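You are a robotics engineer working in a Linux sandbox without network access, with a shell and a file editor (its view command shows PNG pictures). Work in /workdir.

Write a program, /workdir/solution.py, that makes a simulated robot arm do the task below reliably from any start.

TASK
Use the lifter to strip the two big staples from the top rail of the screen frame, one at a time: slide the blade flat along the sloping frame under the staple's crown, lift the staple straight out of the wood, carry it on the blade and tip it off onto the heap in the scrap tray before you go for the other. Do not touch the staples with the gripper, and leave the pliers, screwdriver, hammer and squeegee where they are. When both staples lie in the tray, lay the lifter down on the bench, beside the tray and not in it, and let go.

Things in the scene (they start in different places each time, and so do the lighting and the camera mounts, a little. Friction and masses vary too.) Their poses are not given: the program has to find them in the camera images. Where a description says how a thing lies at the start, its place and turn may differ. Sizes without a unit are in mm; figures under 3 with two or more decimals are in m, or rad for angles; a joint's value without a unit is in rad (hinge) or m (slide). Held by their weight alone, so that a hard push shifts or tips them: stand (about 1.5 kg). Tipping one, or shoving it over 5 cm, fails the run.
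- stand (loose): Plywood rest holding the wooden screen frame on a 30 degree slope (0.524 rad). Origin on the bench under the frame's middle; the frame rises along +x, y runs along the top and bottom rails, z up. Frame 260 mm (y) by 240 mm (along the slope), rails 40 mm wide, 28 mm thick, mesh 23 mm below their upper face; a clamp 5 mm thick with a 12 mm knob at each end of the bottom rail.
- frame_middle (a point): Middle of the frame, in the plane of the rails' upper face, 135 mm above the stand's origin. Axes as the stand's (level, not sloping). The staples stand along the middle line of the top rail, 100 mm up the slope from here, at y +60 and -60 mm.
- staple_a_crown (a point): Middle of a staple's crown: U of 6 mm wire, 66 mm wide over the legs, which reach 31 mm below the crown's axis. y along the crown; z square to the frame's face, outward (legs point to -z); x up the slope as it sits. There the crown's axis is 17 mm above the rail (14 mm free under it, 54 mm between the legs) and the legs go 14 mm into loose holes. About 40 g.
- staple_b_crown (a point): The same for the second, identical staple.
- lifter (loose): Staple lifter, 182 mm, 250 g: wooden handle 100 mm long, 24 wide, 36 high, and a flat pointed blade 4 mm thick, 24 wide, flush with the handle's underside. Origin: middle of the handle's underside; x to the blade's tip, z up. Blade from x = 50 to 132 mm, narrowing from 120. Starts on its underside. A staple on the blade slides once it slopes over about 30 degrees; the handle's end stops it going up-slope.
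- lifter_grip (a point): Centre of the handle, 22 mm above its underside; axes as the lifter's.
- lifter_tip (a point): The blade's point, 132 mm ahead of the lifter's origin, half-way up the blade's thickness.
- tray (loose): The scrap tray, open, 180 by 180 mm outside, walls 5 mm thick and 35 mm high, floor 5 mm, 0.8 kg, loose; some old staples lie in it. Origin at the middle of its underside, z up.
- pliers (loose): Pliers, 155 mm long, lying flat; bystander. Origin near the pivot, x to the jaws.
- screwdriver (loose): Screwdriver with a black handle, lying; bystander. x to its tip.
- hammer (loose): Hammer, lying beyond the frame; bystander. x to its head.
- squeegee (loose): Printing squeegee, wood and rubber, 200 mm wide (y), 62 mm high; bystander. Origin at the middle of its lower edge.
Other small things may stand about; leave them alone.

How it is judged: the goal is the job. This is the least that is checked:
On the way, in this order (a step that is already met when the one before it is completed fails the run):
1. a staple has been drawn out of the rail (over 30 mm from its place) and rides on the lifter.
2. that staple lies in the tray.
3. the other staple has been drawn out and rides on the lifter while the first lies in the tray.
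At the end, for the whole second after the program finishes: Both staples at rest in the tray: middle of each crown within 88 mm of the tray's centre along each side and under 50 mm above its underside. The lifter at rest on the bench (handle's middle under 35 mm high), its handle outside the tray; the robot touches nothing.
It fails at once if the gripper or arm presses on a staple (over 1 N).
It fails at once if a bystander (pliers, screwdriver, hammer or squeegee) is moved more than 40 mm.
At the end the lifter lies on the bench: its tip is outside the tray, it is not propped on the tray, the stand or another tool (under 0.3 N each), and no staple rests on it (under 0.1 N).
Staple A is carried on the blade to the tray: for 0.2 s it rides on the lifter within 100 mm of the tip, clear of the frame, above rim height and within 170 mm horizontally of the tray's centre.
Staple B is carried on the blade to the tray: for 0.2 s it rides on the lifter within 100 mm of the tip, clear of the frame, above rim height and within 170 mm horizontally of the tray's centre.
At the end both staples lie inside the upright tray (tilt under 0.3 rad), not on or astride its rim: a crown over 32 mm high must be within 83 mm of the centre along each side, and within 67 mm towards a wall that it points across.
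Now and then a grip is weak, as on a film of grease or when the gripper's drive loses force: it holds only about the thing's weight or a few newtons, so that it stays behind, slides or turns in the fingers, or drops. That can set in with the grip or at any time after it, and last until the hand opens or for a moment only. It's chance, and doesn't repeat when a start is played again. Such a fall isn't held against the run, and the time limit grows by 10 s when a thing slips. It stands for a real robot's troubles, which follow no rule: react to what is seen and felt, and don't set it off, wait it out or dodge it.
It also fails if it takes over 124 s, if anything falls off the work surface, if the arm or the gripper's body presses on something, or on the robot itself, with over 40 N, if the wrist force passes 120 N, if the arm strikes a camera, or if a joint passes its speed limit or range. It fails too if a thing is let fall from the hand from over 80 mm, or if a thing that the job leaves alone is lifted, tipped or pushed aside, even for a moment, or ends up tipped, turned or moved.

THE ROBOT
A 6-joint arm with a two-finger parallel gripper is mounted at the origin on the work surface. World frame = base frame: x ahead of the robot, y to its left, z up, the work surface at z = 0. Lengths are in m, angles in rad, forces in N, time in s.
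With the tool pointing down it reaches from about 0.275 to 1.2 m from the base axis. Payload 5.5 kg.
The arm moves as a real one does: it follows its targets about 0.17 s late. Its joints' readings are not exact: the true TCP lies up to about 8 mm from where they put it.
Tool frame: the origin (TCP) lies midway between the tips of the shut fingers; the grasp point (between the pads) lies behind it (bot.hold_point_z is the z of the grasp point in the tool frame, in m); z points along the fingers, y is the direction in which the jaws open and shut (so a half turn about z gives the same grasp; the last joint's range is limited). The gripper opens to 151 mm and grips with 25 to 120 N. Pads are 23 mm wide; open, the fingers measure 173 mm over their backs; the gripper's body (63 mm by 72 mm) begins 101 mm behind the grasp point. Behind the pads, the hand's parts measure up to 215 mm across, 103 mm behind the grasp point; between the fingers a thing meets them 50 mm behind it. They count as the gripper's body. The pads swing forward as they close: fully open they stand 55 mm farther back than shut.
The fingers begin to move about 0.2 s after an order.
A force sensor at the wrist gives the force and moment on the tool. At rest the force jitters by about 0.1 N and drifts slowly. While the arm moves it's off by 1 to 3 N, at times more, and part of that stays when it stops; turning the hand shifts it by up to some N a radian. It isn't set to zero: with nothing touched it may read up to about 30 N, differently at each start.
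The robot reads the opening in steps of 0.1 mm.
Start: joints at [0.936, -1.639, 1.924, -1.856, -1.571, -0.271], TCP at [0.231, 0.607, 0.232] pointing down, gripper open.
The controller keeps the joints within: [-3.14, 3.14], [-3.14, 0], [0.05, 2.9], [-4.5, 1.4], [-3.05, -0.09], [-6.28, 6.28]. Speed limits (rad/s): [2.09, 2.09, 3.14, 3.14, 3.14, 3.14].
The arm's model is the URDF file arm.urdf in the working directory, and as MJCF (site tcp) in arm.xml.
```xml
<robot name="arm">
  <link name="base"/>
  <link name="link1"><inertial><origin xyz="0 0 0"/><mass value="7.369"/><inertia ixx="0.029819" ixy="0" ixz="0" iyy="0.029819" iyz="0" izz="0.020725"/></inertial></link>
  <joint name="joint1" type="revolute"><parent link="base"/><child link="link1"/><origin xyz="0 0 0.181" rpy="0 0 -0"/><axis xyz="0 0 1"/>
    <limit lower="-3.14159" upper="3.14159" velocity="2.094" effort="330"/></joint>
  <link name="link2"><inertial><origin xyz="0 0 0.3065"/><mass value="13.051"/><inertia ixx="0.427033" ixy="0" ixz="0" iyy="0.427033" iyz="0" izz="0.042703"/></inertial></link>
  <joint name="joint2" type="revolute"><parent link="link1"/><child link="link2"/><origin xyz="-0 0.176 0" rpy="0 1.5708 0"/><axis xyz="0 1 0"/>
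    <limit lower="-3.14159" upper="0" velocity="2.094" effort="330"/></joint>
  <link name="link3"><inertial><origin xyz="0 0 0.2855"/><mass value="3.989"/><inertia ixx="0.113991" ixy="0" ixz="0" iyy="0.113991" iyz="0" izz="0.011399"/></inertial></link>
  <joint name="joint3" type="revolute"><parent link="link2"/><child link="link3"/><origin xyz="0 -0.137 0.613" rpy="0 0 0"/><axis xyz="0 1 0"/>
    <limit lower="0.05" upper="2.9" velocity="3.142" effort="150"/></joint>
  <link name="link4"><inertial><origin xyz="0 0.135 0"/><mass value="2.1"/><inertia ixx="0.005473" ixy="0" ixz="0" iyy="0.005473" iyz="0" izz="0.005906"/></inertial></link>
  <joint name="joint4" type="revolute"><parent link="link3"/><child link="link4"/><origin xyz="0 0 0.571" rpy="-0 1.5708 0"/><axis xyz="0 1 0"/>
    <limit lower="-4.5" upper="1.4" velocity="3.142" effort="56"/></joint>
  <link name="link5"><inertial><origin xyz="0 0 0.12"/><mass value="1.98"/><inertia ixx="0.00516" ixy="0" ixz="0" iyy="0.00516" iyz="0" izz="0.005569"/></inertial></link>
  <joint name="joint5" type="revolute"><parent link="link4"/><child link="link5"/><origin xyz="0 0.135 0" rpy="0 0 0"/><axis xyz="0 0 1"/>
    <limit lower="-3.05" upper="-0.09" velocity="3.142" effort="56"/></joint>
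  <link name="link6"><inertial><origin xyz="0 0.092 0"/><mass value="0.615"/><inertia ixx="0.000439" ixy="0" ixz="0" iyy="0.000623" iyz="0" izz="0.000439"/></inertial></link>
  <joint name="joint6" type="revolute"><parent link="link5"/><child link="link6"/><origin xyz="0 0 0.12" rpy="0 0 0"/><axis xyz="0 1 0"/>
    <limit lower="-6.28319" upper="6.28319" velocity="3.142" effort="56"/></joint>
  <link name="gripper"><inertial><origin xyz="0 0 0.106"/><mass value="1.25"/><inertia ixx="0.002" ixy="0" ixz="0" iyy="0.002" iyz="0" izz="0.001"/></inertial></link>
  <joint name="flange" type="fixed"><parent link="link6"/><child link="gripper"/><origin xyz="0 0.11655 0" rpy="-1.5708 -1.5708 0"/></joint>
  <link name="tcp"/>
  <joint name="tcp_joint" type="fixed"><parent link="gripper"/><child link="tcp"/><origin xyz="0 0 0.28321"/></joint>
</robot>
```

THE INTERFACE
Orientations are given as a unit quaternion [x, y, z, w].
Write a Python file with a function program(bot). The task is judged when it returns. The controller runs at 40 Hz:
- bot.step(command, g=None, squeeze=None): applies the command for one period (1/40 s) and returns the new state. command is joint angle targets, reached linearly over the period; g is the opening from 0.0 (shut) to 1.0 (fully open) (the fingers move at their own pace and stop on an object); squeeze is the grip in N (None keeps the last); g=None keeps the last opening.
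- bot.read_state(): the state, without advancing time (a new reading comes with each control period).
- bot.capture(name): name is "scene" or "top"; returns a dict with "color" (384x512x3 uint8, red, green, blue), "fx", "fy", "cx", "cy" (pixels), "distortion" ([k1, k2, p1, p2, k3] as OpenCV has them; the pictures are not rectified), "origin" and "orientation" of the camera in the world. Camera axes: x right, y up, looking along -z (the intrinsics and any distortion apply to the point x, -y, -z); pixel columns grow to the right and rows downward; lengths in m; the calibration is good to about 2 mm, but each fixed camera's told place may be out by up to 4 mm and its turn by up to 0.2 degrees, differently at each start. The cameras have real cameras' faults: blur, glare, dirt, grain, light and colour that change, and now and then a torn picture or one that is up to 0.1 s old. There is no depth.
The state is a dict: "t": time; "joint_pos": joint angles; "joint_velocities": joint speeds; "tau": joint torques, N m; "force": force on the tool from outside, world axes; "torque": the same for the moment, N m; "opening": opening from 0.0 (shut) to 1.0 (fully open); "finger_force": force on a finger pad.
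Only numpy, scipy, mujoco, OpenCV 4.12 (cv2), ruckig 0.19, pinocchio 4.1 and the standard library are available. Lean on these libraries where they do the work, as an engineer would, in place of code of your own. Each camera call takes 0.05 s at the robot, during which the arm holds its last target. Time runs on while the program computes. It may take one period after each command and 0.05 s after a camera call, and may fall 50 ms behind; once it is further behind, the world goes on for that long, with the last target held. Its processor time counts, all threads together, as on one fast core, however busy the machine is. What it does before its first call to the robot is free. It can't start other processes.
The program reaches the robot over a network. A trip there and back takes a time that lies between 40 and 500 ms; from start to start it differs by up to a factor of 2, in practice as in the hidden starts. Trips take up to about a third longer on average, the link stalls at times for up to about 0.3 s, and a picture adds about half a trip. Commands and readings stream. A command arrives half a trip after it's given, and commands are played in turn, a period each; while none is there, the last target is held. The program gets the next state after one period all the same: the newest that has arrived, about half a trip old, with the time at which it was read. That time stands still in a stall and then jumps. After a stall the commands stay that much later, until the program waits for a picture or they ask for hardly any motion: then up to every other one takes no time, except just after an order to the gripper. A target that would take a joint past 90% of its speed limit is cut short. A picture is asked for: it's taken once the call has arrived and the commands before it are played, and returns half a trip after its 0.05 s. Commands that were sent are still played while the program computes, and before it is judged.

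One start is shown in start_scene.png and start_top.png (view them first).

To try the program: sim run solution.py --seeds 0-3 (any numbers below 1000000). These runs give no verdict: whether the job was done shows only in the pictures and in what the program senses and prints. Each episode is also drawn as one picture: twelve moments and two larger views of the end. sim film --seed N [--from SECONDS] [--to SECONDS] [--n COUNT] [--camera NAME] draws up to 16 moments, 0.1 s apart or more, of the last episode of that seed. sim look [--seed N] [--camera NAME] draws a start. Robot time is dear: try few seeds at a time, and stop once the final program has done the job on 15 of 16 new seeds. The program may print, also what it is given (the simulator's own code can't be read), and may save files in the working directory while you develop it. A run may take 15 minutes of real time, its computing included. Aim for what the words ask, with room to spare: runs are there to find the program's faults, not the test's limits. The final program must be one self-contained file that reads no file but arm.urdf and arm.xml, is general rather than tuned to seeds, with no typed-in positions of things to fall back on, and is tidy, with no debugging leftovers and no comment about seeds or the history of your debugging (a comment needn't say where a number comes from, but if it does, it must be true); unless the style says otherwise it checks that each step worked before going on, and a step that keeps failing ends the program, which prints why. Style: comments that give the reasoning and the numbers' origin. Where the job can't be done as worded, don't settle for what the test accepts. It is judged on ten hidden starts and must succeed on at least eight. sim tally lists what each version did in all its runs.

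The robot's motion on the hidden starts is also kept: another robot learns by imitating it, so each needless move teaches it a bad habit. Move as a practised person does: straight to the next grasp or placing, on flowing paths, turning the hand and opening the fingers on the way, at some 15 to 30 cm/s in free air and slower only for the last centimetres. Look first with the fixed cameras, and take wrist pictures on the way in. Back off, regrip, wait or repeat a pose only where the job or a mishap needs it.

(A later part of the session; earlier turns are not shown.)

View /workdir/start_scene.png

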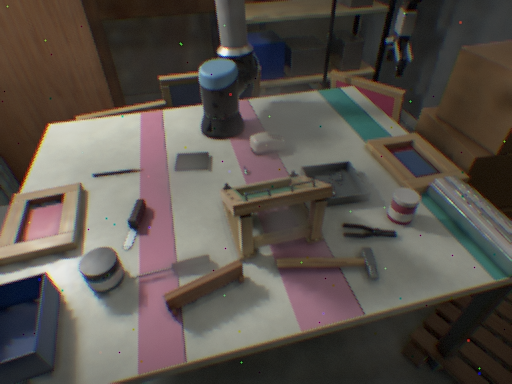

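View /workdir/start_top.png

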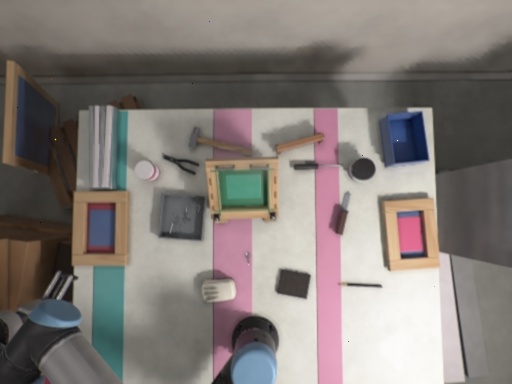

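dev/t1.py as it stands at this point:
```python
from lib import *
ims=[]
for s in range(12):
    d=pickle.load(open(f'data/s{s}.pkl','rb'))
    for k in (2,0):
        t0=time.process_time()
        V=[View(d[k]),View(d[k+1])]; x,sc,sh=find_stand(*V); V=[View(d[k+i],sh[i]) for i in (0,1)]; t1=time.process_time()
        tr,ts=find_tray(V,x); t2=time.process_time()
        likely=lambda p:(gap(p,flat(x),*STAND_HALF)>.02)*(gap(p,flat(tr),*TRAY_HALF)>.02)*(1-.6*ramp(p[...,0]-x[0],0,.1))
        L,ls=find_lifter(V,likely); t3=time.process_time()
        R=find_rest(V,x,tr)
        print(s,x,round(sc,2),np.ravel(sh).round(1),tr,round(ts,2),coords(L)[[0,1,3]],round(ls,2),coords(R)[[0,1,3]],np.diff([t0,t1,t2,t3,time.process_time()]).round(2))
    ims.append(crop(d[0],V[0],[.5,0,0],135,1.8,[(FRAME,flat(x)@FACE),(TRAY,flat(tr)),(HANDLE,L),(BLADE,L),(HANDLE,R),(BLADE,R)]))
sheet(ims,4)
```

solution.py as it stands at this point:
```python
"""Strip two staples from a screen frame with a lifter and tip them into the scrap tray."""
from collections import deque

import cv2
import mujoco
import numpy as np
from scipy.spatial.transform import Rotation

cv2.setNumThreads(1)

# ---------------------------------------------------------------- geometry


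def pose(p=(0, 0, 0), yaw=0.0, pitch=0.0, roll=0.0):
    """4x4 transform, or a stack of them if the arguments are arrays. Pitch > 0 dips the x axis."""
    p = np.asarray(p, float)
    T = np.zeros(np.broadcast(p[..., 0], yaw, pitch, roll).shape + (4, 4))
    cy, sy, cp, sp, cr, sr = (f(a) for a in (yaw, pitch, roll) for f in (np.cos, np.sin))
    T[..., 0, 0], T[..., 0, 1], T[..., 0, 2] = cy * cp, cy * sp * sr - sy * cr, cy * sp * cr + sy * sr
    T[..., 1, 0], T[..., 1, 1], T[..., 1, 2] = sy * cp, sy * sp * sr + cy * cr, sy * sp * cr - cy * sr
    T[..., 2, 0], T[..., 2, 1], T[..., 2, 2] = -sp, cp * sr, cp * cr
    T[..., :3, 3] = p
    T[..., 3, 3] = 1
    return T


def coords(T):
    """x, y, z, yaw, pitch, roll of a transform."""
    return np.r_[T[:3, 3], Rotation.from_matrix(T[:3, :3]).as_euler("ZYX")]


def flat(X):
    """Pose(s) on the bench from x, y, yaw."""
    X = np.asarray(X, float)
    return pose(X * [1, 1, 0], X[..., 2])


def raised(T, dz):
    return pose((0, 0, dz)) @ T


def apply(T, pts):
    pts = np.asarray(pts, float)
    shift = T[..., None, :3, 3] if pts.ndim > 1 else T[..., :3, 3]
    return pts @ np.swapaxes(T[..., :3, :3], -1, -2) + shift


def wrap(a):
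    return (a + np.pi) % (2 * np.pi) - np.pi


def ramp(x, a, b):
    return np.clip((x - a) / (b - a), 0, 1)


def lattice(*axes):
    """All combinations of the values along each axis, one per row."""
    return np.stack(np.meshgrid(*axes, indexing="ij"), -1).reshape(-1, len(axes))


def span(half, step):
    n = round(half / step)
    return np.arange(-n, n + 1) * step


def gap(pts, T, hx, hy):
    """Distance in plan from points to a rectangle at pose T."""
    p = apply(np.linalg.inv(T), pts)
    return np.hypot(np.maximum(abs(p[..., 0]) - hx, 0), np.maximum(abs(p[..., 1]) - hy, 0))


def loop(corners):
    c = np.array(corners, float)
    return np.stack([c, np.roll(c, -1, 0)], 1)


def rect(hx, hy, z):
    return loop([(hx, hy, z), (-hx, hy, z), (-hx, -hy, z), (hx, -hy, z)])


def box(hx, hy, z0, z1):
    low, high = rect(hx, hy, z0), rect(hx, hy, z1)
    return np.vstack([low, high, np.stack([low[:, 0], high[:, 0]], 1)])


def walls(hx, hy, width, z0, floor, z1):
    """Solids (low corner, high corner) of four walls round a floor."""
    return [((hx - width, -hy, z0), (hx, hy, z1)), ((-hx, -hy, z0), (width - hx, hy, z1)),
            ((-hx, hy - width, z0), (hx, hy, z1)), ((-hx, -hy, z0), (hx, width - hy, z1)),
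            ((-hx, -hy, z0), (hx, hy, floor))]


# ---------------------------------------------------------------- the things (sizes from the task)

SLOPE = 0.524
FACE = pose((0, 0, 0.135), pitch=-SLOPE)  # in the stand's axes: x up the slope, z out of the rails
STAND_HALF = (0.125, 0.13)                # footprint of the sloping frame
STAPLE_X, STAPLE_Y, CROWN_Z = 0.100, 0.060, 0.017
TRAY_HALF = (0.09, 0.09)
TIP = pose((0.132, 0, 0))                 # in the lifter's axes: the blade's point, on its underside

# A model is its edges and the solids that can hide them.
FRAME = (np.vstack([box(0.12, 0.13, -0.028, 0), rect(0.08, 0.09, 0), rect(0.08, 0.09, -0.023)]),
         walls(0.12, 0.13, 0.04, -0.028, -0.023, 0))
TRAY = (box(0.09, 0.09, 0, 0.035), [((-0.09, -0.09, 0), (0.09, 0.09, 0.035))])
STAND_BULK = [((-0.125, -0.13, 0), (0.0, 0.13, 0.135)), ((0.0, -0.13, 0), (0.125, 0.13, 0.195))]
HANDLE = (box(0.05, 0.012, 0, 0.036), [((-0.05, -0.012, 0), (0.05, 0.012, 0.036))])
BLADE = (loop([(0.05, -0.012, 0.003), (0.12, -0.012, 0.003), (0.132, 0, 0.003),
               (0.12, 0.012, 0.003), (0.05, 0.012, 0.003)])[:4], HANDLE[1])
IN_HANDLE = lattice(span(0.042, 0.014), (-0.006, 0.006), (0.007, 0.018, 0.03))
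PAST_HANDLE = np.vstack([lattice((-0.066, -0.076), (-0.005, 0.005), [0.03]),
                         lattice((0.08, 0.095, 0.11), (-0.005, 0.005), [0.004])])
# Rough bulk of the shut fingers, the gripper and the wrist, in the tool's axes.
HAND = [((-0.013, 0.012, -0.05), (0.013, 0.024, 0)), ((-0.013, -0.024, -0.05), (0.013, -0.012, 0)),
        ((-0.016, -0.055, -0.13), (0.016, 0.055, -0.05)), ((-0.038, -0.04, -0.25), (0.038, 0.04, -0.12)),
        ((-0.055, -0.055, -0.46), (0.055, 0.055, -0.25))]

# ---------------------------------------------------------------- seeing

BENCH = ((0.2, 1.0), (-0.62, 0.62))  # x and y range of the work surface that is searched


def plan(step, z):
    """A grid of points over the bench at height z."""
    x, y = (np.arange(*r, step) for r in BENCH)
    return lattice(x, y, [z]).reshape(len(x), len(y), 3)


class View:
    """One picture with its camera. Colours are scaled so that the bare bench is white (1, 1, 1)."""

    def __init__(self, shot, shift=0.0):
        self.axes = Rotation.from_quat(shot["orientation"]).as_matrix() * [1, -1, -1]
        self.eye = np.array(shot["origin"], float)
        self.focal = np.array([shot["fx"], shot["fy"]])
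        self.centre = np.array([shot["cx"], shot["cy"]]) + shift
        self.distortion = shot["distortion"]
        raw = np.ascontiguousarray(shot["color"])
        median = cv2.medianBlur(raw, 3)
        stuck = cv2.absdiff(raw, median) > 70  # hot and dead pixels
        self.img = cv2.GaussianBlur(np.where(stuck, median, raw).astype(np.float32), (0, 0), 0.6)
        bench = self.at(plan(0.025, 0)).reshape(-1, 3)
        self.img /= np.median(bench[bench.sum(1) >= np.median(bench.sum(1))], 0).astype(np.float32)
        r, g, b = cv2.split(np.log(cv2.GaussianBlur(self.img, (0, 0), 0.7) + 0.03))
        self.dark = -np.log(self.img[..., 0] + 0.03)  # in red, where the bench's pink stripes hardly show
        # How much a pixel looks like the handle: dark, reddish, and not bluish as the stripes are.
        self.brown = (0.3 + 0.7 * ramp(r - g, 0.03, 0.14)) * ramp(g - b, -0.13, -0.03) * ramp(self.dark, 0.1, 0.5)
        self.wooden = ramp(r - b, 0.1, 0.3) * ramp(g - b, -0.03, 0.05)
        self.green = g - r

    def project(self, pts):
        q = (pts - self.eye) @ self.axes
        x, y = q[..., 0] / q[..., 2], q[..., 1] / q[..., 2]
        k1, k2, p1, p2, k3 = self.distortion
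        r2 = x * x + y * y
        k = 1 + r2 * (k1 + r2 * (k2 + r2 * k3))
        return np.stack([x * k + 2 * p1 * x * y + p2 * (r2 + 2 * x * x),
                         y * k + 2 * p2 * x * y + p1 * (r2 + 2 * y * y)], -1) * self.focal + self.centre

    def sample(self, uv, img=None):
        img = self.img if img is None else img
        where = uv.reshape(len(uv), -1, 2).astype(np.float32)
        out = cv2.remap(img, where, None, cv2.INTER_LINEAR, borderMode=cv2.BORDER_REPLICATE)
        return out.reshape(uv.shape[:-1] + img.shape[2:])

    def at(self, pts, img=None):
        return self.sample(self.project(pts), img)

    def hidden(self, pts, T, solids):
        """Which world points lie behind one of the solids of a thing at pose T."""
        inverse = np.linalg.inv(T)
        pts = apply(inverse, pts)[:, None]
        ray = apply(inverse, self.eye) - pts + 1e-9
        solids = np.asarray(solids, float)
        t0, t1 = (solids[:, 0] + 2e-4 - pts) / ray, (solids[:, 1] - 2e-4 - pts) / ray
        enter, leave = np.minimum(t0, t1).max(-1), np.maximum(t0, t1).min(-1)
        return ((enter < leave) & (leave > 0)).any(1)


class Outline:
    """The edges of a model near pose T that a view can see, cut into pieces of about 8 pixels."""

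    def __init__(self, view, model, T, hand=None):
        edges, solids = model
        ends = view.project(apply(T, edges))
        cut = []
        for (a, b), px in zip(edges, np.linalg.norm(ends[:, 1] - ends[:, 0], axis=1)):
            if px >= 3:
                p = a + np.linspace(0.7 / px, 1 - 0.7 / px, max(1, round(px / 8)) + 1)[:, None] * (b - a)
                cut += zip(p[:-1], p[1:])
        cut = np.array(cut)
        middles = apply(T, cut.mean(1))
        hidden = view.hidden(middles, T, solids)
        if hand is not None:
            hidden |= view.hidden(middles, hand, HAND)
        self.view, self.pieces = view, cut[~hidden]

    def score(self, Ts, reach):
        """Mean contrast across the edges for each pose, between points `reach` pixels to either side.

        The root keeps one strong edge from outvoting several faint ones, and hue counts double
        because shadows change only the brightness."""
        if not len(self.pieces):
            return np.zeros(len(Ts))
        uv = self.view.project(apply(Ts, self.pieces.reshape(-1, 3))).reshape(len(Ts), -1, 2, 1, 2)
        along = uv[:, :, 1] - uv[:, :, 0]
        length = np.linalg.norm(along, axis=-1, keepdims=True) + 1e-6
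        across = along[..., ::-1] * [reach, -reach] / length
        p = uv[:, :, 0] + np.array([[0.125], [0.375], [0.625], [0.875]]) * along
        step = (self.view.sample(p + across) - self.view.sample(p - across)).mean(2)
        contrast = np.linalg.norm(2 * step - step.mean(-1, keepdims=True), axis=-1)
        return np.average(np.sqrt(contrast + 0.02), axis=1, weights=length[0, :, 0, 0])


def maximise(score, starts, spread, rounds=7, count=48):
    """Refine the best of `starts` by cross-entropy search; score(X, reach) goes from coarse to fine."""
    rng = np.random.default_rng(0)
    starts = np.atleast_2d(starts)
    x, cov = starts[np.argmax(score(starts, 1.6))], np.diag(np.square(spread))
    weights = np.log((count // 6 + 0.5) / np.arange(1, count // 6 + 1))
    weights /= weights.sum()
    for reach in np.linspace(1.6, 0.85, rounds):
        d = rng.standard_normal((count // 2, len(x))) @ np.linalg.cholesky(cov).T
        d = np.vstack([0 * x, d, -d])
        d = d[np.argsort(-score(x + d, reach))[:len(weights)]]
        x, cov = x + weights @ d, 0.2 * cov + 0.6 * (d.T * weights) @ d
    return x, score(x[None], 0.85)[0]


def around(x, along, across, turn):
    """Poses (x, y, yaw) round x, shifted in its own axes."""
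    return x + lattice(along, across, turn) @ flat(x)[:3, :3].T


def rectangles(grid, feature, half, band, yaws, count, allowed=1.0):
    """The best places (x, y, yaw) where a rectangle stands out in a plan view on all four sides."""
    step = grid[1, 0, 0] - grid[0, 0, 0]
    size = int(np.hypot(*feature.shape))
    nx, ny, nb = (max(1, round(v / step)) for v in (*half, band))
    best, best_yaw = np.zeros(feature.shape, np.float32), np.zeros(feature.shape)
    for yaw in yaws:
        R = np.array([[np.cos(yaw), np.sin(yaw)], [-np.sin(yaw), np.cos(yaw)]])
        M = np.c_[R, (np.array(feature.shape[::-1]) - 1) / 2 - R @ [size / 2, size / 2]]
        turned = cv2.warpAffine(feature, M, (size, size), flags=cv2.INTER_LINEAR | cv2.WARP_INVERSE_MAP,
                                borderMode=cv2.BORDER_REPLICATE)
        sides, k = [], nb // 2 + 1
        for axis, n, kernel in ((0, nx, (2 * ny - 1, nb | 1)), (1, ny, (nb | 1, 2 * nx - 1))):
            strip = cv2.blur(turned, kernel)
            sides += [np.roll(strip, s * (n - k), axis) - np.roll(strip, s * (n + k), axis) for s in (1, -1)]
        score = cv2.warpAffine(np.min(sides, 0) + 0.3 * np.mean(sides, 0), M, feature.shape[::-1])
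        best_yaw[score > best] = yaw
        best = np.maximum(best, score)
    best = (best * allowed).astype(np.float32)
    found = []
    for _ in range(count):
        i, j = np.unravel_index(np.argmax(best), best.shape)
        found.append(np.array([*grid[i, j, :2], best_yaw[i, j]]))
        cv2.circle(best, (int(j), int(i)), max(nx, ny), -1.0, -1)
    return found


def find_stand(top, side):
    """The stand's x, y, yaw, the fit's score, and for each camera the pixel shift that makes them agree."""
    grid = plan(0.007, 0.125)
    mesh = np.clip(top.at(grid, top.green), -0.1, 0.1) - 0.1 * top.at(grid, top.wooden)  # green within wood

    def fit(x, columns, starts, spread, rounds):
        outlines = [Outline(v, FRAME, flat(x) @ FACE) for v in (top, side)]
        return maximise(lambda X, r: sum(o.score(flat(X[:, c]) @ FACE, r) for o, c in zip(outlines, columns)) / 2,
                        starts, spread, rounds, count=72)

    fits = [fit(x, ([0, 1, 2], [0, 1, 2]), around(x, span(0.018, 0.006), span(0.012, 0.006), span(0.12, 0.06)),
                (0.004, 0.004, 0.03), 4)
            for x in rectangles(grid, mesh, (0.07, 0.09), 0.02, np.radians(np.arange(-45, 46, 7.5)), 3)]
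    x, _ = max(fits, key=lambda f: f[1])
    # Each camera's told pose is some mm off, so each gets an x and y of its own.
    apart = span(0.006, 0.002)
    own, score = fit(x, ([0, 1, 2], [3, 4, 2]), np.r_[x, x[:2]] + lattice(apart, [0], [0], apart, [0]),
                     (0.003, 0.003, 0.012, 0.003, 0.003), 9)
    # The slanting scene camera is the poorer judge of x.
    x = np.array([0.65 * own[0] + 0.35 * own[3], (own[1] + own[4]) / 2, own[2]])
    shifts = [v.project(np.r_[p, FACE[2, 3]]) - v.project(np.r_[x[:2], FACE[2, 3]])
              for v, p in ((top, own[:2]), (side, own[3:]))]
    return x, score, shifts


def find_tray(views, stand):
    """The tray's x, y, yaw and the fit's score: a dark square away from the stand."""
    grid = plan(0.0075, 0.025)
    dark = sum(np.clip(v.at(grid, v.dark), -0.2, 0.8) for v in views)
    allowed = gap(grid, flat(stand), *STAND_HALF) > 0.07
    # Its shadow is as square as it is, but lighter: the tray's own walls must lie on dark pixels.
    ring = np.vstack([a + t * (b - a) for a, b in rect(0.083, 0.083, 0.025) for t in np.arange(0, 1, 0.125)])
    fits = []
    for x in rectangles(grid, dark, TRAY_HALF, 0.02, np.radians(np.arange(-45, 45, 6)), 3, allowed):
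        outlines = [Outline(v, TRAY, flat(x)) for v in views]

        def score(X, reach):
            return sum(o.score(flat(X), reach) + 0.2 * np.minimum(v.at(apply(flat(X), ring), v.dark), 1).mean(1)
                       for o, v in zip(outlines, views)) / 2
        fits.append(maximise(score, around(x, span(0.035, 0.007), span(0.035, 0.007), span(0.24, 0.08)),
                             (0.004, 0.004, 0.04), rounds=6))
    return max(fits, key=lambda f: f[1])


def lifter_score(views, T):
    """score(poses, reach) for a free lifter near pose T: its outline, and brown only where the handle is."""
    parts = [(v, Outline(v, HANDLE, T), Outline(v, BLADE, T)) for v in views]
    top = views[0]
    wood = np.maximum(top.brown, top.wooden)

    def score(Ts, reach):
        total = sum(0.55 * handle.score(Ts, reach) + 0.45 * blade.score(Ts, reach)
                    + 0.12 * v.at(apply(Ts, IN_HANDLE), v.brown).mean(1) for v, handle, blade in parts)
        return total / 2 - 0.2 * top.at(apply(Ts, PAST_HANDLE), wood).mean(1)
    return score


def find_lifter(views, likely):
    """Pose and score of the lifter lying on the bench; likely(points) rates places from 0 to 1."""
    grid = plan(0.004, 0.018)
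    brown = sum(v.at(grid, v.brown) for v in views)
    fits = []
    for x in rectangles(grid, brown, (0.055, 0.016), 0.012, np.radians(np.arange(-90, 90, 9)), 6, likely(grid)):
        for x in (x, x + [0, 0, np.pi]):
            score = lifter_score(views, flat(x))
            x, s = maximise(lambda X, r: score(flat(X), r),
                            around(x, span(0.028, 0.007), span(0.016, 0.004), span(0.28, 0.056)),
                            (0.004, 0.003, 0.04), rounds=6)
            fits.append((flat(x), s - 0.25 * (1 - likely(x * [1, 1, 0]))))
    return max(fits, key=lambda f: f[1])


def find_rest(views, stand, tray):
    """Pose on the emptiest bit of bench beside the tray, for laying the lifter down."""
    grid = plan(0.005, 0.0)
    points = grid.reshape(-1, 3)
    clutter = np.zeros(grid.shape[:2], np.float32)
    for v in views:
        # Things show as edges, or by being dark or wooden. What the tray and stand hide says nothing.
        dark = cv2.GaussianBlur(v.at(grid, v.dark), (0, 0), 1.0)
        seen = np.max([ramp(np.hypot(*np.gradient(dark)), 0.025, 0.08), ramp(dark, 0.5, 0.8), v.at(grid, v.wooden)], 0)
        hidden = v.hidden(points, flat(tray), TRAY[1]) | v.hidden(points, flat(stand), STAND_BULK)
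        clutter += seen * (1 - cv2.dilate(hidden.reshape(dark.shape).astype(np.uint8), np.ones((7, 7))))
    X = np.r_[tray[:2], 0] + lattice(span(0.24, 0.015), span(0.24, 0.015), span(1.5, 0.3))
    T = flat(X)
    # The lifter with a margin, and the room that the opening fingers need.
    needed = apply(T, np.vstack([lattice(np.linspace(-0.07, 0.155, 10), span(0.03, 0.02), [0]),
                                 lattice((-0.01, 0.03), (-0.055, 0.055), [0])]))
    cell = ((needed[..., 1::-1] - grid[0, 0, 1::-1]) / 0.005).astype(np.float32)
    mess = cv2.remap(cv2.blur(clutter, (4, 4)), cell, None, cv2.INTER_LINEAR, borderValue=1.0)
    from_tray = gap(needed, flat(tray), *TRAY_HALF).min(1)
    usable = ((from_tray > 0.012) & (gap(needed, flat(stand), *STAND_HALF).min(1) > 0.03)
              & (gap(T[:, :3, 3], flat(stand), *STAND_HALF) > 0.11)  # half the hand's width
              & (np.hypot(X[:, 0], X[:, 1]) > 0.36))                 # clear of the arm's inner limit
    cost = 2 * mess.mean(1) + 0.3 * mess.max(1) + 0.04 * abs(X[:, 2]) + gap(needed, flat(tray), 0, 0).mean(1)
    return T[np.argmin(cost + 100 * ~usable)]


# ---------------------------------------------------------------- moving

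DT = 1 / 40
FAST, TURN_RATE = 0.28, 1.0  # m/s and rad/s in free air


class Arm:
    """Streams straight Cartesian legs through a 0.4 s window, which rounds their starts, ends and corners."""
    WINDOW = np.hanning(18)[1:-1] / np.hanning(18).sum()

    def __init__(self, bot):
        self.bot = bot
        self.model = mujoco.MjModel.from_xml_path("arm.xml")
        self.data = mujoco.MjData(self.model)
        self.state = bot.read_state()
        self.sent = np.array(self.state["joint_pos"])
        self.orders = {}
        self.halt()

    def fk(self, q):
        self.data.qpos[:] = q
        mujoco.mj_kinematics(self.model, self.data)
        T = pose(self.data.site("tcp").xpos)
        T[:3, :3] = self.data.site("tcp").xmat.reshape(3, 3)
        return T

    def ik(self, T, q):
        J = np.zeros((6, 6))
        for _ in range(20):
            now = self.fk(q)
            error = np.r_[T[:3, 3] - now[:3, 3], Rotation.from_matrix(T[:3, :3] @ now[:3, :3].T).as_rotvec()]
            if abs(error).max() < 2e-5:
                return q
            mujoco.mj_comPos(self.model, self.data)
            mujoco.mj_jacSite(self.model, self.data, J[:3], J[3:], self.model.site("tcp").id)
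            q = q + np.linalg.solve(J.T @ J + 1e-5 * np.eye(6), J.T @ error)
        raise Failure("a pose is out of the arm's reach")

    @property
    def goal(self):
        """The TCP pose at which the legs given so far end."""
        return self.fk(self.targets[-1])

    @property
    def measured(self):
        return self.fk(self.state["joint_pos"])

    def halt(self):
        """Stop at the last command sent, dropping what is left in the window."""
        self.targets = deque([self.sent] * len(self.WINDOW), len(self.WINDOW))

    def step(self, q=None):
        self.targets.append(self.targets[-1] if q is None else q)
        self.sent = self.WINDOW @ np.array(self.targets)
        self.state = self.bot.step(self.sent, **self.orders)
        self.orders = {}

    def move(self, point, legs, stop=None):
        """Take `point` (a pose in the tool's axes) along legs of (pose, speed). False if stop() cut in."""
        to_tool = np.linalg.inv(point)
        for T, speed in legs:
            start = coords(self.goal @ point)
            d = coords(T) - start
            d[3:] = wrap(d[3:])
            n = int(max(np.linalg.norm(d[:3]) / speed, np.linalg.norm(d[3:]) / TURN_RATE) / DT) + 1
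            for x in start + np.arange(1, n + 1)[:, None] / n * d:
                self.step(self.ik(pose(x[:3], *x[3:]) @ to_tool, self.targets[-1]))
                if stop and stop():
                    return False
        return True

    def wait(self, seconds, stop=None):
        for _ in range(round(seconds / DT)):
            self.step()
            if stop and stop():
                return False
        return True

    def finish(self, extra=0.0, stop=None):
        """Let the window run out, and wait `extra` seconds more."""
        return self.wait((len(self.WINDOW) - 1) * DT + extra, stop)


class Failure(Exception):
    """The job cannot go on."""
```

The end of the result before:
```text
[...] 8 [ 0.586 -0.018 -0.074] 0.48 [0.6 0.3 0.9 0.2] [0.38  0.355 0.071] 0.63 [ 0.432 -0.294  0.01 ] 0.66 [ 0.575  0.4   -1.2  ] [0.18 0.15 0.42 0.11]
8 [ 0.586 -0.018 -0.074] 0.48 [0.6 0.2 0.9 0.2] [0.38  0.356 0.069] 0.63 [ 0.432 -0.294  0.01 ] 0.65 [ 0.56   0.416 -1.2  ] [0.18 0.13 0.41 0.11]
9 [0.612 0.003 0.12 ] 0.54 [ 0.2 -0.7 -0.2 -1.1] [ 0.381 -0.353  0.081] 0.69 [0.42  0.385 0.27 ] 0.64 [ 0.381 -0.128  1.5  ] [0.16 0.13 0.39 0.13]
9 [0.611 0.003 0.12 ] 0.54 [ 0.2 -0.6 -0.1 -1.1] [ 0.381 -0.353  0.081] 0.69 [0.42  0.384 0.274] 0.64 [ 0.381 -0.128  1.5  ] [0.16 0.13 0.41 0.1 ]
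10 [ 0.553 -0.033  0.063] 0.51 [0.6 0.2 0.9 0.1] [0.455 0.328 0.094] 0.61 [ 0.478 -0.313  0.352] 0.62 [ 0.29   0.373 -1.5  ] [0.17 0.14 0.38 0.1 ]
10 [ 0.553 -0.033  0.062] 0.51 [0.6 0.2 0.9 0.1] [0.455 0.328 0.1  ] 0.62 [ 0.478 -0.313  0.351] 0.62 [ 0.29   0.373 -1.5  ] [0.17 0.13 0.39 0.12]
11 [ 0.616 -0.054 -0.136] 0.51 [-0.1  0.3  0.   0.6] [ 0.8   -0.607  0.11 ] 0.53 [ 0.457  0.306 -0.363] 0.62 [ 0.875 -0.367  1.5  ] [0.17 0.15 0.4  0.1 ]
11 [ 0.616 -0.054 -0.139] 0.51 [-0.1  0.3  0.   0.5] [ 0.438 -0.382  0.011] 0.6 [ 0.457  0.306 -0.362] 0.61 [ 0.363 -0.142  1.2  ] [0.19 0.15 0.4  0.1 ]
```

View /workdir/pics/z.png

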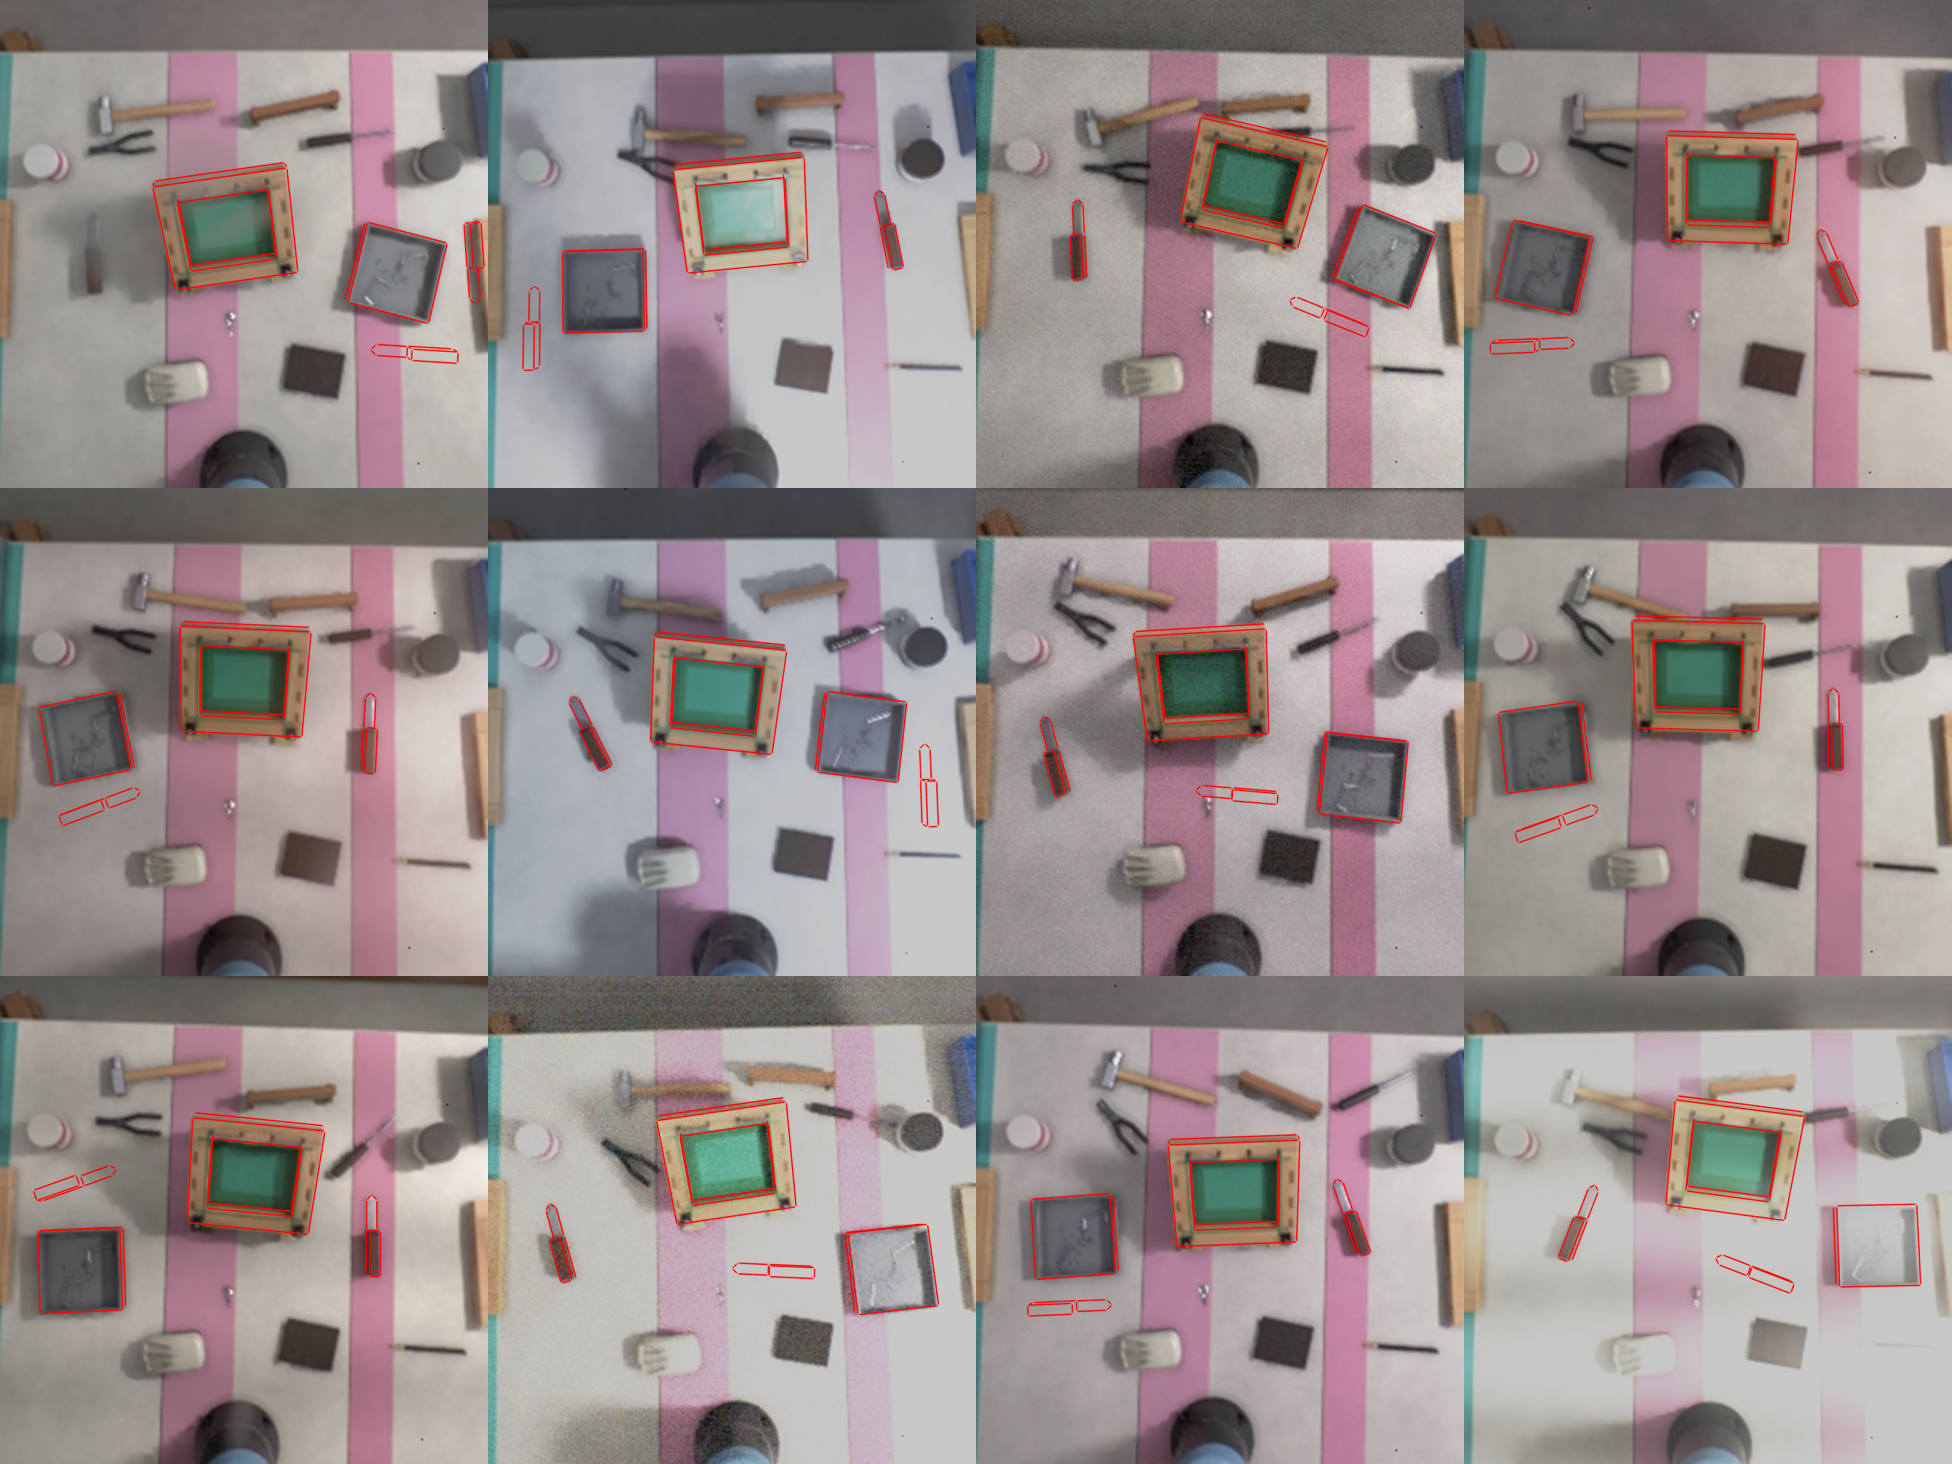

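```bash
cd /workdir; python - <<'E'
s=open('solution.py').read()
def rep(a,b,n=1):
    global s
    assert s.count(a)>=1,a
    s=s.replace(a,b)
rep('''def find_tray(views, stand):''','''def beside(stand, pts):
    """From 0 to 1, how well places suit the tray or the lifter at the start: they lie within
    a forearm's length of the stand, and the other tools lie beyond it."""
    away = gap(pts, flat(stand), *STAND_HALF)
    return (away > 0.04) * (1 - 0.6 * ramp(away, 0.28, 0.34)) * (1 - 0.6 * ramp(pts[..., 0] - stand[0], 0, 0.1))


def find_tray(views, stand):''')
rep("    allowed = gap(grid, flat(stand), *STAND_HALF) > 0.07\n","")
rep("np.radians(np.arange(-45, 45, 6)), 3, allowed)","np.radians(np.arange(-45, 45, 6)), 4, beside(stand, grid))")
rep('''        seen = np.max([ramp(np.hypot(*np.gradient(dark)), 0.025, 0.08), ramp(dark, 0.5, 0.8), v.at(grid, v.wooden)], 0)
''','''        grey = np.clip(100 * v.at(grid).mean(-1), 0, 255).astype(np.uint8)
        specks = cv2.blur(cv2.absdiff(grey, cv2.medianBlur(grey, 9)), (3, 3))
        seen = np.max([ramp(np.hypot(*np.gradient(dark)), 0.025, 0.08), ramp(specks.astype(float), 4, 9),
                       ramp(dark, 0.5, 0.8), v.at(grid, v.wooden)], 0)
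''')
rep("# Things show as edges, or by being","# Things show as edges or specks, or by being")
rep('''# ---------------------------------------------------------------- moving
''','''def find_held(views, T, hand):
    """How the lifter in the hand differs from the pose T it is believed to have.

    Returns its shift (x, y) over the bench, if it has kept its seat in the fingers, and
    the pose that fits best if it may also have turned or slid there, with the gain in score."""
    top, side = views
    pivot = apply(np.linalg.inv(T) @ hand, (0, 0, HOLD_Z))

    def place(X):
        X = np.pad(X, ((0, 0), (0, 4 - X.shape[1])))
        return pose(X[:, :3]) @ T @ pose(pivot, pitch=X[:, 3]) @ pose(-pivot)

    def scorer(v, T):
        handle, blade = Outline(v, HANDLE, T, hand), Outline(v, BLADE, T, hand)
        return lambda Ts, reach: 0.35 * handle.score(Ts, reach) + 0.65 * blade.score(Ts, reach)

    from_top, from_side = scorer(top, T), scorer(side, T)
    seated, s0 = maximise(lambda X, r: from_top(place(X), r),
                          lattice(span(0.021, 0.003), span(0.015, 0.0025)), (0.002, 0.002))
    return seated, s0


# ---------------------------------------------------------------- moving
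''')
rep('''# ---------------------------------------------------------------- seeing
''','''HOLD_Z = -0.018

# ---------------------------------------------------------------- seeing
''')
s+='''
class Job:
    def __init__(self, bot):
        self.bot, self.arm, self.shifts = bot, Arm(bot), (0.0, 0.0)

    def look(self, tag):
        return [View(self.bot.capture(n), s) for n, s in zip(("top", "scene"), self.shifts)]

    def survey(self):
        shots = [self.bot.capture(n) for n in ("top", "scene")]
        self.stand, score, self.shifts = find_stand(*map(View, shots))
        views = [View(*a) for a in zip(shots, self.shifts)]
        self.tray, ts = find_tray(views, self.stand)
        self.face = flat(self.stand) @ FACE
        self.side = np.sign(apply(np.linalg.inv(self.face), self.tray * [1, 1, 0])[1])
        L, ls = find_lifter(views, lambda p: beside(self.stand, p) * (gap(p, flat(self.tray), *TRAY_HALF) > 0.15))
        self.rest = find_rest(views, self.stand, self.tray)
        print(self.stand, score, self.tray, ts, coords(L), ls, coords(self.rest))
        return L

    def on_face(self, x, y, z, pitch=0.02):
        return self.face @ pose((x, y, z), pitch=pitch)

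    def pick(self, L):
        arm = self.arm
        G = pose((0.010, 0, 0.013), pitch=0.2) @ pose(roll=np.pi)
        if (L @ G)[:3, 0] @ arm.goal[:3, 0] < 0:
            G = G @ pose(yaw=np.pi)
        self.held = np.linalg.inv(G)
        arm.orders = dict(g=0.45)
        here = arm.goal @ self.held
        legs = []
        if (here[1, 3] - self.stand[1]) * (L[1, 3] - self.stand[1]) < 0:
            a, b = coords(here), coords(L)
            x = a + (b - a) * 0.85
            legs.append((pose((*x[:2], 0.16), *x[3:]), FAST))
        arm.move(self.held, legs + [(raised(L, 0.07), FAST), (raised(L, 0.02), 0.18), (L, 0.08)])
        arm.finish()
        arm.orders = dict(g=0.0, squeeze=80)
        arm.wait(3.0, lambda: arm.state["finger_force"] > 60)
        arm.wait(0.1)
        arm.move(self.held, [(raised(L, 0.03), 0.15)])

    def strip(self, y):
        arm = self.arm
        tip = self.held @ TIP
        side = np.sign(apply(np.linalg.inv(self.face), (arm.goal @ tip)[:3, 3])[1])
        arm.move(tip, [(self.on_face(0.055, side * 0.17, 0.06, 0.1), FAST), (self.on_face(0.06, y + side * 0.03, 0.045), FAST),
                       (self.on_face(0.062, y, 0.028), 0.15)])
        arm.finish(0.15)
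        views = self.look("hover")
        d, s = find_held(views, arm.goal @ self.held, arm.goal)
        print("shift", d, s)
        tip = np.linalg.inv(arm.goal) @ pose((*d, 0)) @ arm.goal @ tip
        to_face = np.linalg.inv(self.face)
        arm.move(tip, [(self.on_face(0.082, y, 0.011), 0.07), (self.on_face(0.09, y, 0.006), 0.03)])
        forces = deque(maxlen=14)
        def felt():
            forces.append(arm.state["force"])
            return (forces[-1] - forces[0]) @ (self.face[:3, 2]) > 1.5
        self.mark("creep")
        if arm.move(tip, [(self.on_face(0.086, y, -0.007), 0.008)], felt) and arm.finish(0.7, felt):
            print("no touch")
        arm.halt()
        h = (to_face @ arm.measured @ tip)[2, 3] + 0.0005
        print("touch", h, (to_face @ arm.goal @ tip)[2, 3])
        self.mark("touch", h=h, tip=tip)
        arm.move(tip, [(self.on_face(0.088, y, h + 0.002), 0.03), (self.on_face(0.15, y, h + 0.002), 0.06),
                       (self.on_face(0.15, y, h + 0.03), 0.06), (self.on_face(0.15, y, h + 0.055), 0.12)])
        arm.finish()
        self.look("lifted")
        over = lambda x, z, pitch: flat(self.tray) @ pose((x, 0, z), pitch=pitch)
        arm.move(tip, [(self.on_face(0.12, self.side * 0.19, 0.065, 0.3), 0.25), (over(-0.01, 0.11, 0.0), 0.25),
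                       (over(-0.025, 0.052, 0.9), 0.15)])
        arm.finish(0.3)
        arm.move(tip, [(over(-0.02, 0.11, 0.5), 0.2)])

    def lay_down(self):
        arm = self.arm
        arm.move(self.held, [(raised(self.rest, 0.09), FAST), (raised(self.rest, 0.05), 0.15)])
        arm.finish()
        self.look("pre")
        arm.move(self.held, [(raised(self.rest, 0.012), 0.12), (raised(self.rest, 0.004), 0.05)])
        forces = deque(maxlen=14)
        def felt():
            forces.append(arm.state["force"])
            return (forces[-1] - forces[0])[2] > 3
        self.mark("down")
        print("down", arm.move(self.held, [(raised(self.rest, -0.003), 0.008)], felt) and arm.finish(0.5, felt), (arm.measured @ self.held)[2, 3])
        arm.halt()
        arm.orders = dict(g=0.35)
        arm.wait(2.0, lambda: arm.state["opening"] > 0.25)
        arm.move(self.held, [(raised(self.rest, 0.1), 0.2)])
        arm.finish()
        self.look("end")

    def mark(self, *a, **k):
        pass

    def run(self):
        self.pick(self.survey())
        for y in (self.side * STAPLE_Y, -self.side * STAPLE_Y):
            self.strip(y)
        self.lay_down()


def program(bot):
    Job(bot).run()
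'''
open('solution.py','w').write(s)
E
cat > dev/hook.py <<'E'

import pickle, os
_program = program
_rec = dict(shots=[], log=[], marks=[])
_init = Job.__init__
def _i(self, bot): _rec['job'] = self; _init(self, bot)
Job.__init__ = _i
Job.mark = lambda self, tag, **k: _rec['marks'].append(dict(k, tag=tag, n=len(_rec['log']), t=self.arm.state['t']))
class _Bot:
    def __init__(s, bot): s.b = bot; s.hold_point_z = bot.hold_point_z
    def read_state(s): return s.b.read_state()
    def step(s, q, **k):
        st = s.b.step(q, **k); _rec['log'].append(dict(st, cmd=np.array(q))); return st
    def capture(s, n):
        import sys
        c = dict(s.b.capture(n)); j = _rec['job']; f = sys._getframe(1); names = []
        while f and len(names) < 5: names.append((f.f_code.co_name, f.f_locals.get('tag'))); f = f.f_back
        _rec['shots'].append(dict(shot=c, name=n, tcp=j.arm.goal, held=getattr(j, 'held', None), n=len(_rec['log']), t=j.arm.state['t'], stack=names))
        return c
def program(bot):
    np.set_printoptions(precision=4, suppress=True, linewidth=200)
    try: _program(_Bot(bot))
    finally:
        j = _rec.pop('job'); _rec.update({k: v for k, v in vars(j).items() if isinstance(v, (np.ndarray, float, list, tuple)) and 'view' not in k})
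        name = '/workdir/data/%s_%d.pkl' % (_TAG, int(_rec['shots'][0]['shot']['origin'][0] * 1e6))
        pickle.dump(_rec, open(name, 'wb')); print(name)
E
cat > dev/go.sh <<'E'
#!/bin/bash
# go.sh TAG SEEDS [extra.py]
cd /workdir; (cat solution.py; echo "_TAG='$1'"; cat dev/hook.py $3) > dev/run_$1.py; sim run dev/run_$1.py --seeds $2
E
chmod +x dev/go.sh
sed -i 's/likely=lambda p:.*/likely=lambda p:beside(x,p)*(gap(p,flat(tr),*TRAY_HALF)>.15)/' dev/t1.py; python dev/t1.py | cut -c1-170; dev/go.sh a 0-3
```

```text
0 [0.526 0.03  0.136] 0.47 [ 0.3 -1.2 -0.3 -1.7] [ 0.436 -0.335 -0.263] 0.63 [0.443 0.331 0.066] 0.43 [ 0.256 -0.335 -1.5  ] [0.25 0.17 0.4  0.17]
0 [0.526 0.029 0.137] 0.48 [ 0.2 -1.1 -0.4 -1.6] [ 0.437 -0.335 -0.263] 0.63 [0.443 0.331 0.088] 0.44 [ 0.257 -0.335 -1.5  ] [0.2  0.18 0.41 0.11]
1 [ 0.554 -0.024  0.076] 0.55 [-1.1  0.7 -1.1  1.2] [0.403 0.288 0.009] 0.71 [ 0.488 -0.359  0.152] 0.69 [0.283 0.453 0.   ] [0.17 0.17 0.42 0.13]
1 [ 0.554 -0.024  0.077] 0.55 [-1.2  0.7 -1.1  1.2] [0.403 0.288 0.009] 0.71 [ 0.488 -0.359  0.151] 0.69 [0.283 0.453 0.   ] [0.17 0.16 0.41 0.11]
2 [ 0.62  -0.06  -0.211] 0.51 [ 0.4 -0.6  0.2 -1.2] [ 0.476 -0.372 -0.36 ] 0.65 [0.464 0.319 0.085] 0.61 [ 0.356 -0.162  1.2  ] [0.16 0.17 0.39 0.11]
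2 [ 0.62  -0.06  -0.209] 0.51 [ 0.4 -0.6  0.2 -1.2] [ 0.476 -0.372 -0.36 ] 0.65 [0.464 0.319 0.085] 0.61 [ 0.356 -0.162  1.2  ] [0.16 0.17 0.41 0.12]
3 [ 0.611 -0.044 -0.008] 0.51 [ 0.7  0.1  0.9 -0. ] [ 0.44   0.37  -0.182] 0.63 [ 0.42  -0.308  0.412] 0.57 [ 0.26  0.43 -1.5 ] [0.17 0.17 0.37 0.12]
3 [ 0.611 -0.044 -0.007] 0.51 [ 0.7  0.1  1.  -0. ] [ 0.44   0.37  -0.181] 0.63 [ 0.42  -0.308  0.412] 0.57 [ 0.26  0.43 -1.5 ] [0.18 0.18 0.43 0.12]
4 [ 0.597  0.    -0.036] 0.5 [ 0.6 -0.3  0.5 -0.6] [0.479 0.357 0.224] 0.61 [ 0.461 -0.283 -0.056] 0.58 [ 0.314  0.357 -1.2  ] [0.18 0.18 0.41 0.14]
4 [ 0.597  0.    -0.035] 0.49 [ 0.5 -0.3  0.5 -0.6] [0.479 0.357 0.222] 0.61 [ 0.461 -0.283 -0.059] 0.57 [ 0.314  0.357 -1.2  ] [0.19 0.17 0.41 0.11]
5 [ 0.567  0.035 -0.116] 0.54 [-0.   0.2  0.1  0.3] [ 0.483 -0.287 -0.149] 0.68 [0.464 0.306 0.463] 0.71 [ 0.333 -0.437  0.   ] [0.18 0.17 0.41 0.11]
5 [ 0.567  0.035 -0.116] 0.54 [-0.1  0.2  0.   0.4] [ 0.483 -0.287 -0.146] 0.69 [0.466 0.306 0.468] 0.71 [ 0.333 -0.437  0.   ] [0.19 0.19 0.42 0.15]
6 [0.591 0.033 0.071] 0.5 [0.4 0.2 0.6 0.2] [ 0.402 -0.316 -0.091] 0.63 [0.401 0.365 0.292] 0.6 [ 0.357 -0.091  1.5  ] [0.19 0.18 0.42 0.12]
6 [0.591 0.033 0.071] 0.5 [0.4 0.2 0.6 0.2] [ 0.402 -0.318 -0.1  ] 0.62 [0.402 0.365 0.301] 0.6 [ 0.357 -0.093  1.5  ] [0.18 0.17 0.41 0.13]
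7 [0.607 0.023 0.001] 0.49 [ 0.7 -0.4  0.6 -0.8] [0.456 0.364 0.168] 0.61 [ 0.476 -0.284  0.018] 0.62 [ 0.276  0.364 -1.2  ] [0.18 0.17 0.45 0.11]
7 [0.608 0.023 0.   ] 0.49 [ 0.7 -0.4  0.6 -0.8] [0.455 0.363 0.171] 0.61 [ 0.476 -0.284  0.019] 0.62 [ 0.275  0.363 -1.2  ] [0.18 0.18 0.42 0.13]
8 [ 0.586 -0.018 -0.074] 0.48 [0.6 0.3 0.9 0.2] [0.38  0.355 0.071] 0.63 [ 0.432 -0.294  0.01 ] 0.66 [ 0.575  0.4   -1.2  ] [0.19 0.18 0.44 0.13]
8 [ 0.586 -0.018 -0.074] 0.48 [0.6 0.2 0.9 0.2] [0.38  0.356 0.069] 0.63 [ 0.432 -0.294  0.01 ] 0.65 [ 0.56   0.386 -1.2  ] [0.2  0.19 0.45 0.14]
9 [0.612 0.003 0.12 ] 0.54 [ 0.2 -0.7 -0.2 -1.1] [ 0.381 -0.353  0.081] 0.69 [0.42  0.385 0.27 ] 0.64 [ 0.381 -0.128  1.5  ] [0.18 0.19 0.43 0.14]
9 [0.611 0.003 0.12 ] 0.54 [ 0.2 -0.6 -0.1 -1.1] [ 0.381 -0.353  0.081] 0.69 [0.42  0.384 0.274] 0.64 [ 0.381 -0.128  1.5  ] [0.17 0.18 0.44 0.13]
10 [ 0.553 -0.033  0.063] 0.51 [0.6 0.2 0.9 0.1] [0.455 0.328 0.094] 0.61 [ 0.478 -0.313  0.352] 0.62 [ 0.29   0.373 -1.5  ] [0.17 0.17 0.42 0.12]
10 [ 0.553 -0.033  0.062] 0.51 [0.6 0.2 0.9 0.1] [0.455 0.328 0.1  ] 0.62 [ 0.478 -0.313  0.351] 0.62 [ 0.29   0.373 -1.5  ] [0.18 0.16 0.38 0.12]
11 [ 0.616 -0.054 -0.136] 0.51 [-0.1  0.3  0.   0.6] [ 0.438 -0.383  0.013] 0.6 [ 0.457  0.306 -0.363] 0.62 [ 0.363 -0.143  1.2  ] [0.2  0.19 0.42 0.18]
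11 [ 0.616 -0.054 -0.139] 0.51 [-0.1  0.3  0.   0.5] [ 0.438 -0.382  0.011] 0.6 [ 0.457  0.306 -0.362] 0.61 [ 0.363 -0.142  1.2  ] [0.21 0.19 0.43 0.12]
seed 0: ran (39.71 s, 0.9 s of it while the program computed)
  peaks (forces smoothed over 0.04 s; joint_speed as a share of its limit): {'wrist_N': 103.83, 'joint_speed': 0.43}
  printed:
    [0.5265 0.0292 0.1373] 0.4773149331181309 [ 0.4366 -0.3355 -0.2631] 0.6269002951216283 [0.4427 0.331  0.     0.0879 0.     0.    ] 0.4431481558970205 [ 0.2566 -0.3355 -0.     -1.5     0.      0.    ]
    shift [ 0.0206 -0.0178] 0.45909908448805076
    no touch
    touch -0.00673759219014337 -0.006999936220557033
    shift [-0.0065  0.0068] 0.39355803109899445
    touch -0.001227157452408418 -0.005774974423462233
    down False 0.0006103481539805333
    /workdir/data/a_504943.pkl
seed 1: ran (38.98 s, 0.78 s of it while the program computed)
  peaks (forces smoothed over 0.04 s; joint_speed as a share of its limit): {'wrist_N': 105.54, 'joint_speed': 0.39}
  printed:
    [ 0.5541 -0.0241  0.0768] 0.5547682037506109 [0.4031 0.2879 0.0093] 0.7108546208211207 [ 0.488  -0.3589  0.      0.1509  0.      0.    ] 0.6944532918513434 [0.2831 0.4529 0.     0.     0.     0.    ]
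    shift [-0.0034  0.0012] 0.576771179116617
    touch 0.0004539515490559784 -0.002949808975973781
    shift [-0.0048  0.0038] 0.5187165756331018
    touch 0.00040354828137773675 -0.0029497339721436203
    down False 0.0007928273522981918
    /workdir/data/a_489911.pkl
seed 2: ran (39.37 s, 0.82 s of it while the program computed)
  peaks (forces smoothed over 0.04 s; joint_speed as a share of its limit): {'wrist_N': 69.91, 'joint_speed': 0.38}
  printed:
    [ 0.6197 -0.06   -0.2087] 0.5107629791426787 [ 0.4762 -0.3716 -0.3599] 0.6479900011933339 [0.4642 0.3189 0.     0.0852 0.     0.    ] 0.6122427562202863 [ 0.3562 -0.1616  0.      1.2     0.      0.    ]
    shift [-0.015  -0.0151] 0.5387698522667734
    touch 0.008022278162201241 0.0027021735715076715
    shift [-0.0018 -0.0007] 0.4955163169490564
    touch 0.0003777501197313993 -0.003703283067807518
    down False 0.0005218510754047175
    /workdir/data/a_499587.pkl
seed 3: ran (38.53 s, 0.81 s of it while the program computed)
  peaks (forces smoothed over 0.04 s; joint_speed as a share of its limit): {'wrist_N': 58.59, 'joint_speed': 0.44}
  printed:
    [ 0.6107 -0.0437 -0.0072] 0.5140862025271351 [ 0.4403  0.37   -0.1814] 0.6327236458757323 [ 0.4201 -0.3076  0.      0.4123  0.      0.    ] 0.5726422692001405 [ 0.2603  0.43   -0.     -1.5     0.      0.    ]
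    shift [-0.0035 -0.0017] 0.4627988819576339
    touch 0.0025497855658462086 -0.0008773797587059932
    shift [-0.0024  0.0011] 0.5192512346136517
    touch 0.0015174356593289965 -0.0014425356109430618
    down False 0.004944074248273419
    /workdir/data/a_512849.pkl
seed 0 drawn, picture: /workdir/pics/film_17_0.png
seed 1 drawn, picture: /workdir/pics/film_17_1.png
seed 2 drawn, picture: /workdir/pics/film_17_2.png
seed 3 drawn, picture: /workdir/pics/film_17_3.png
4 run
```

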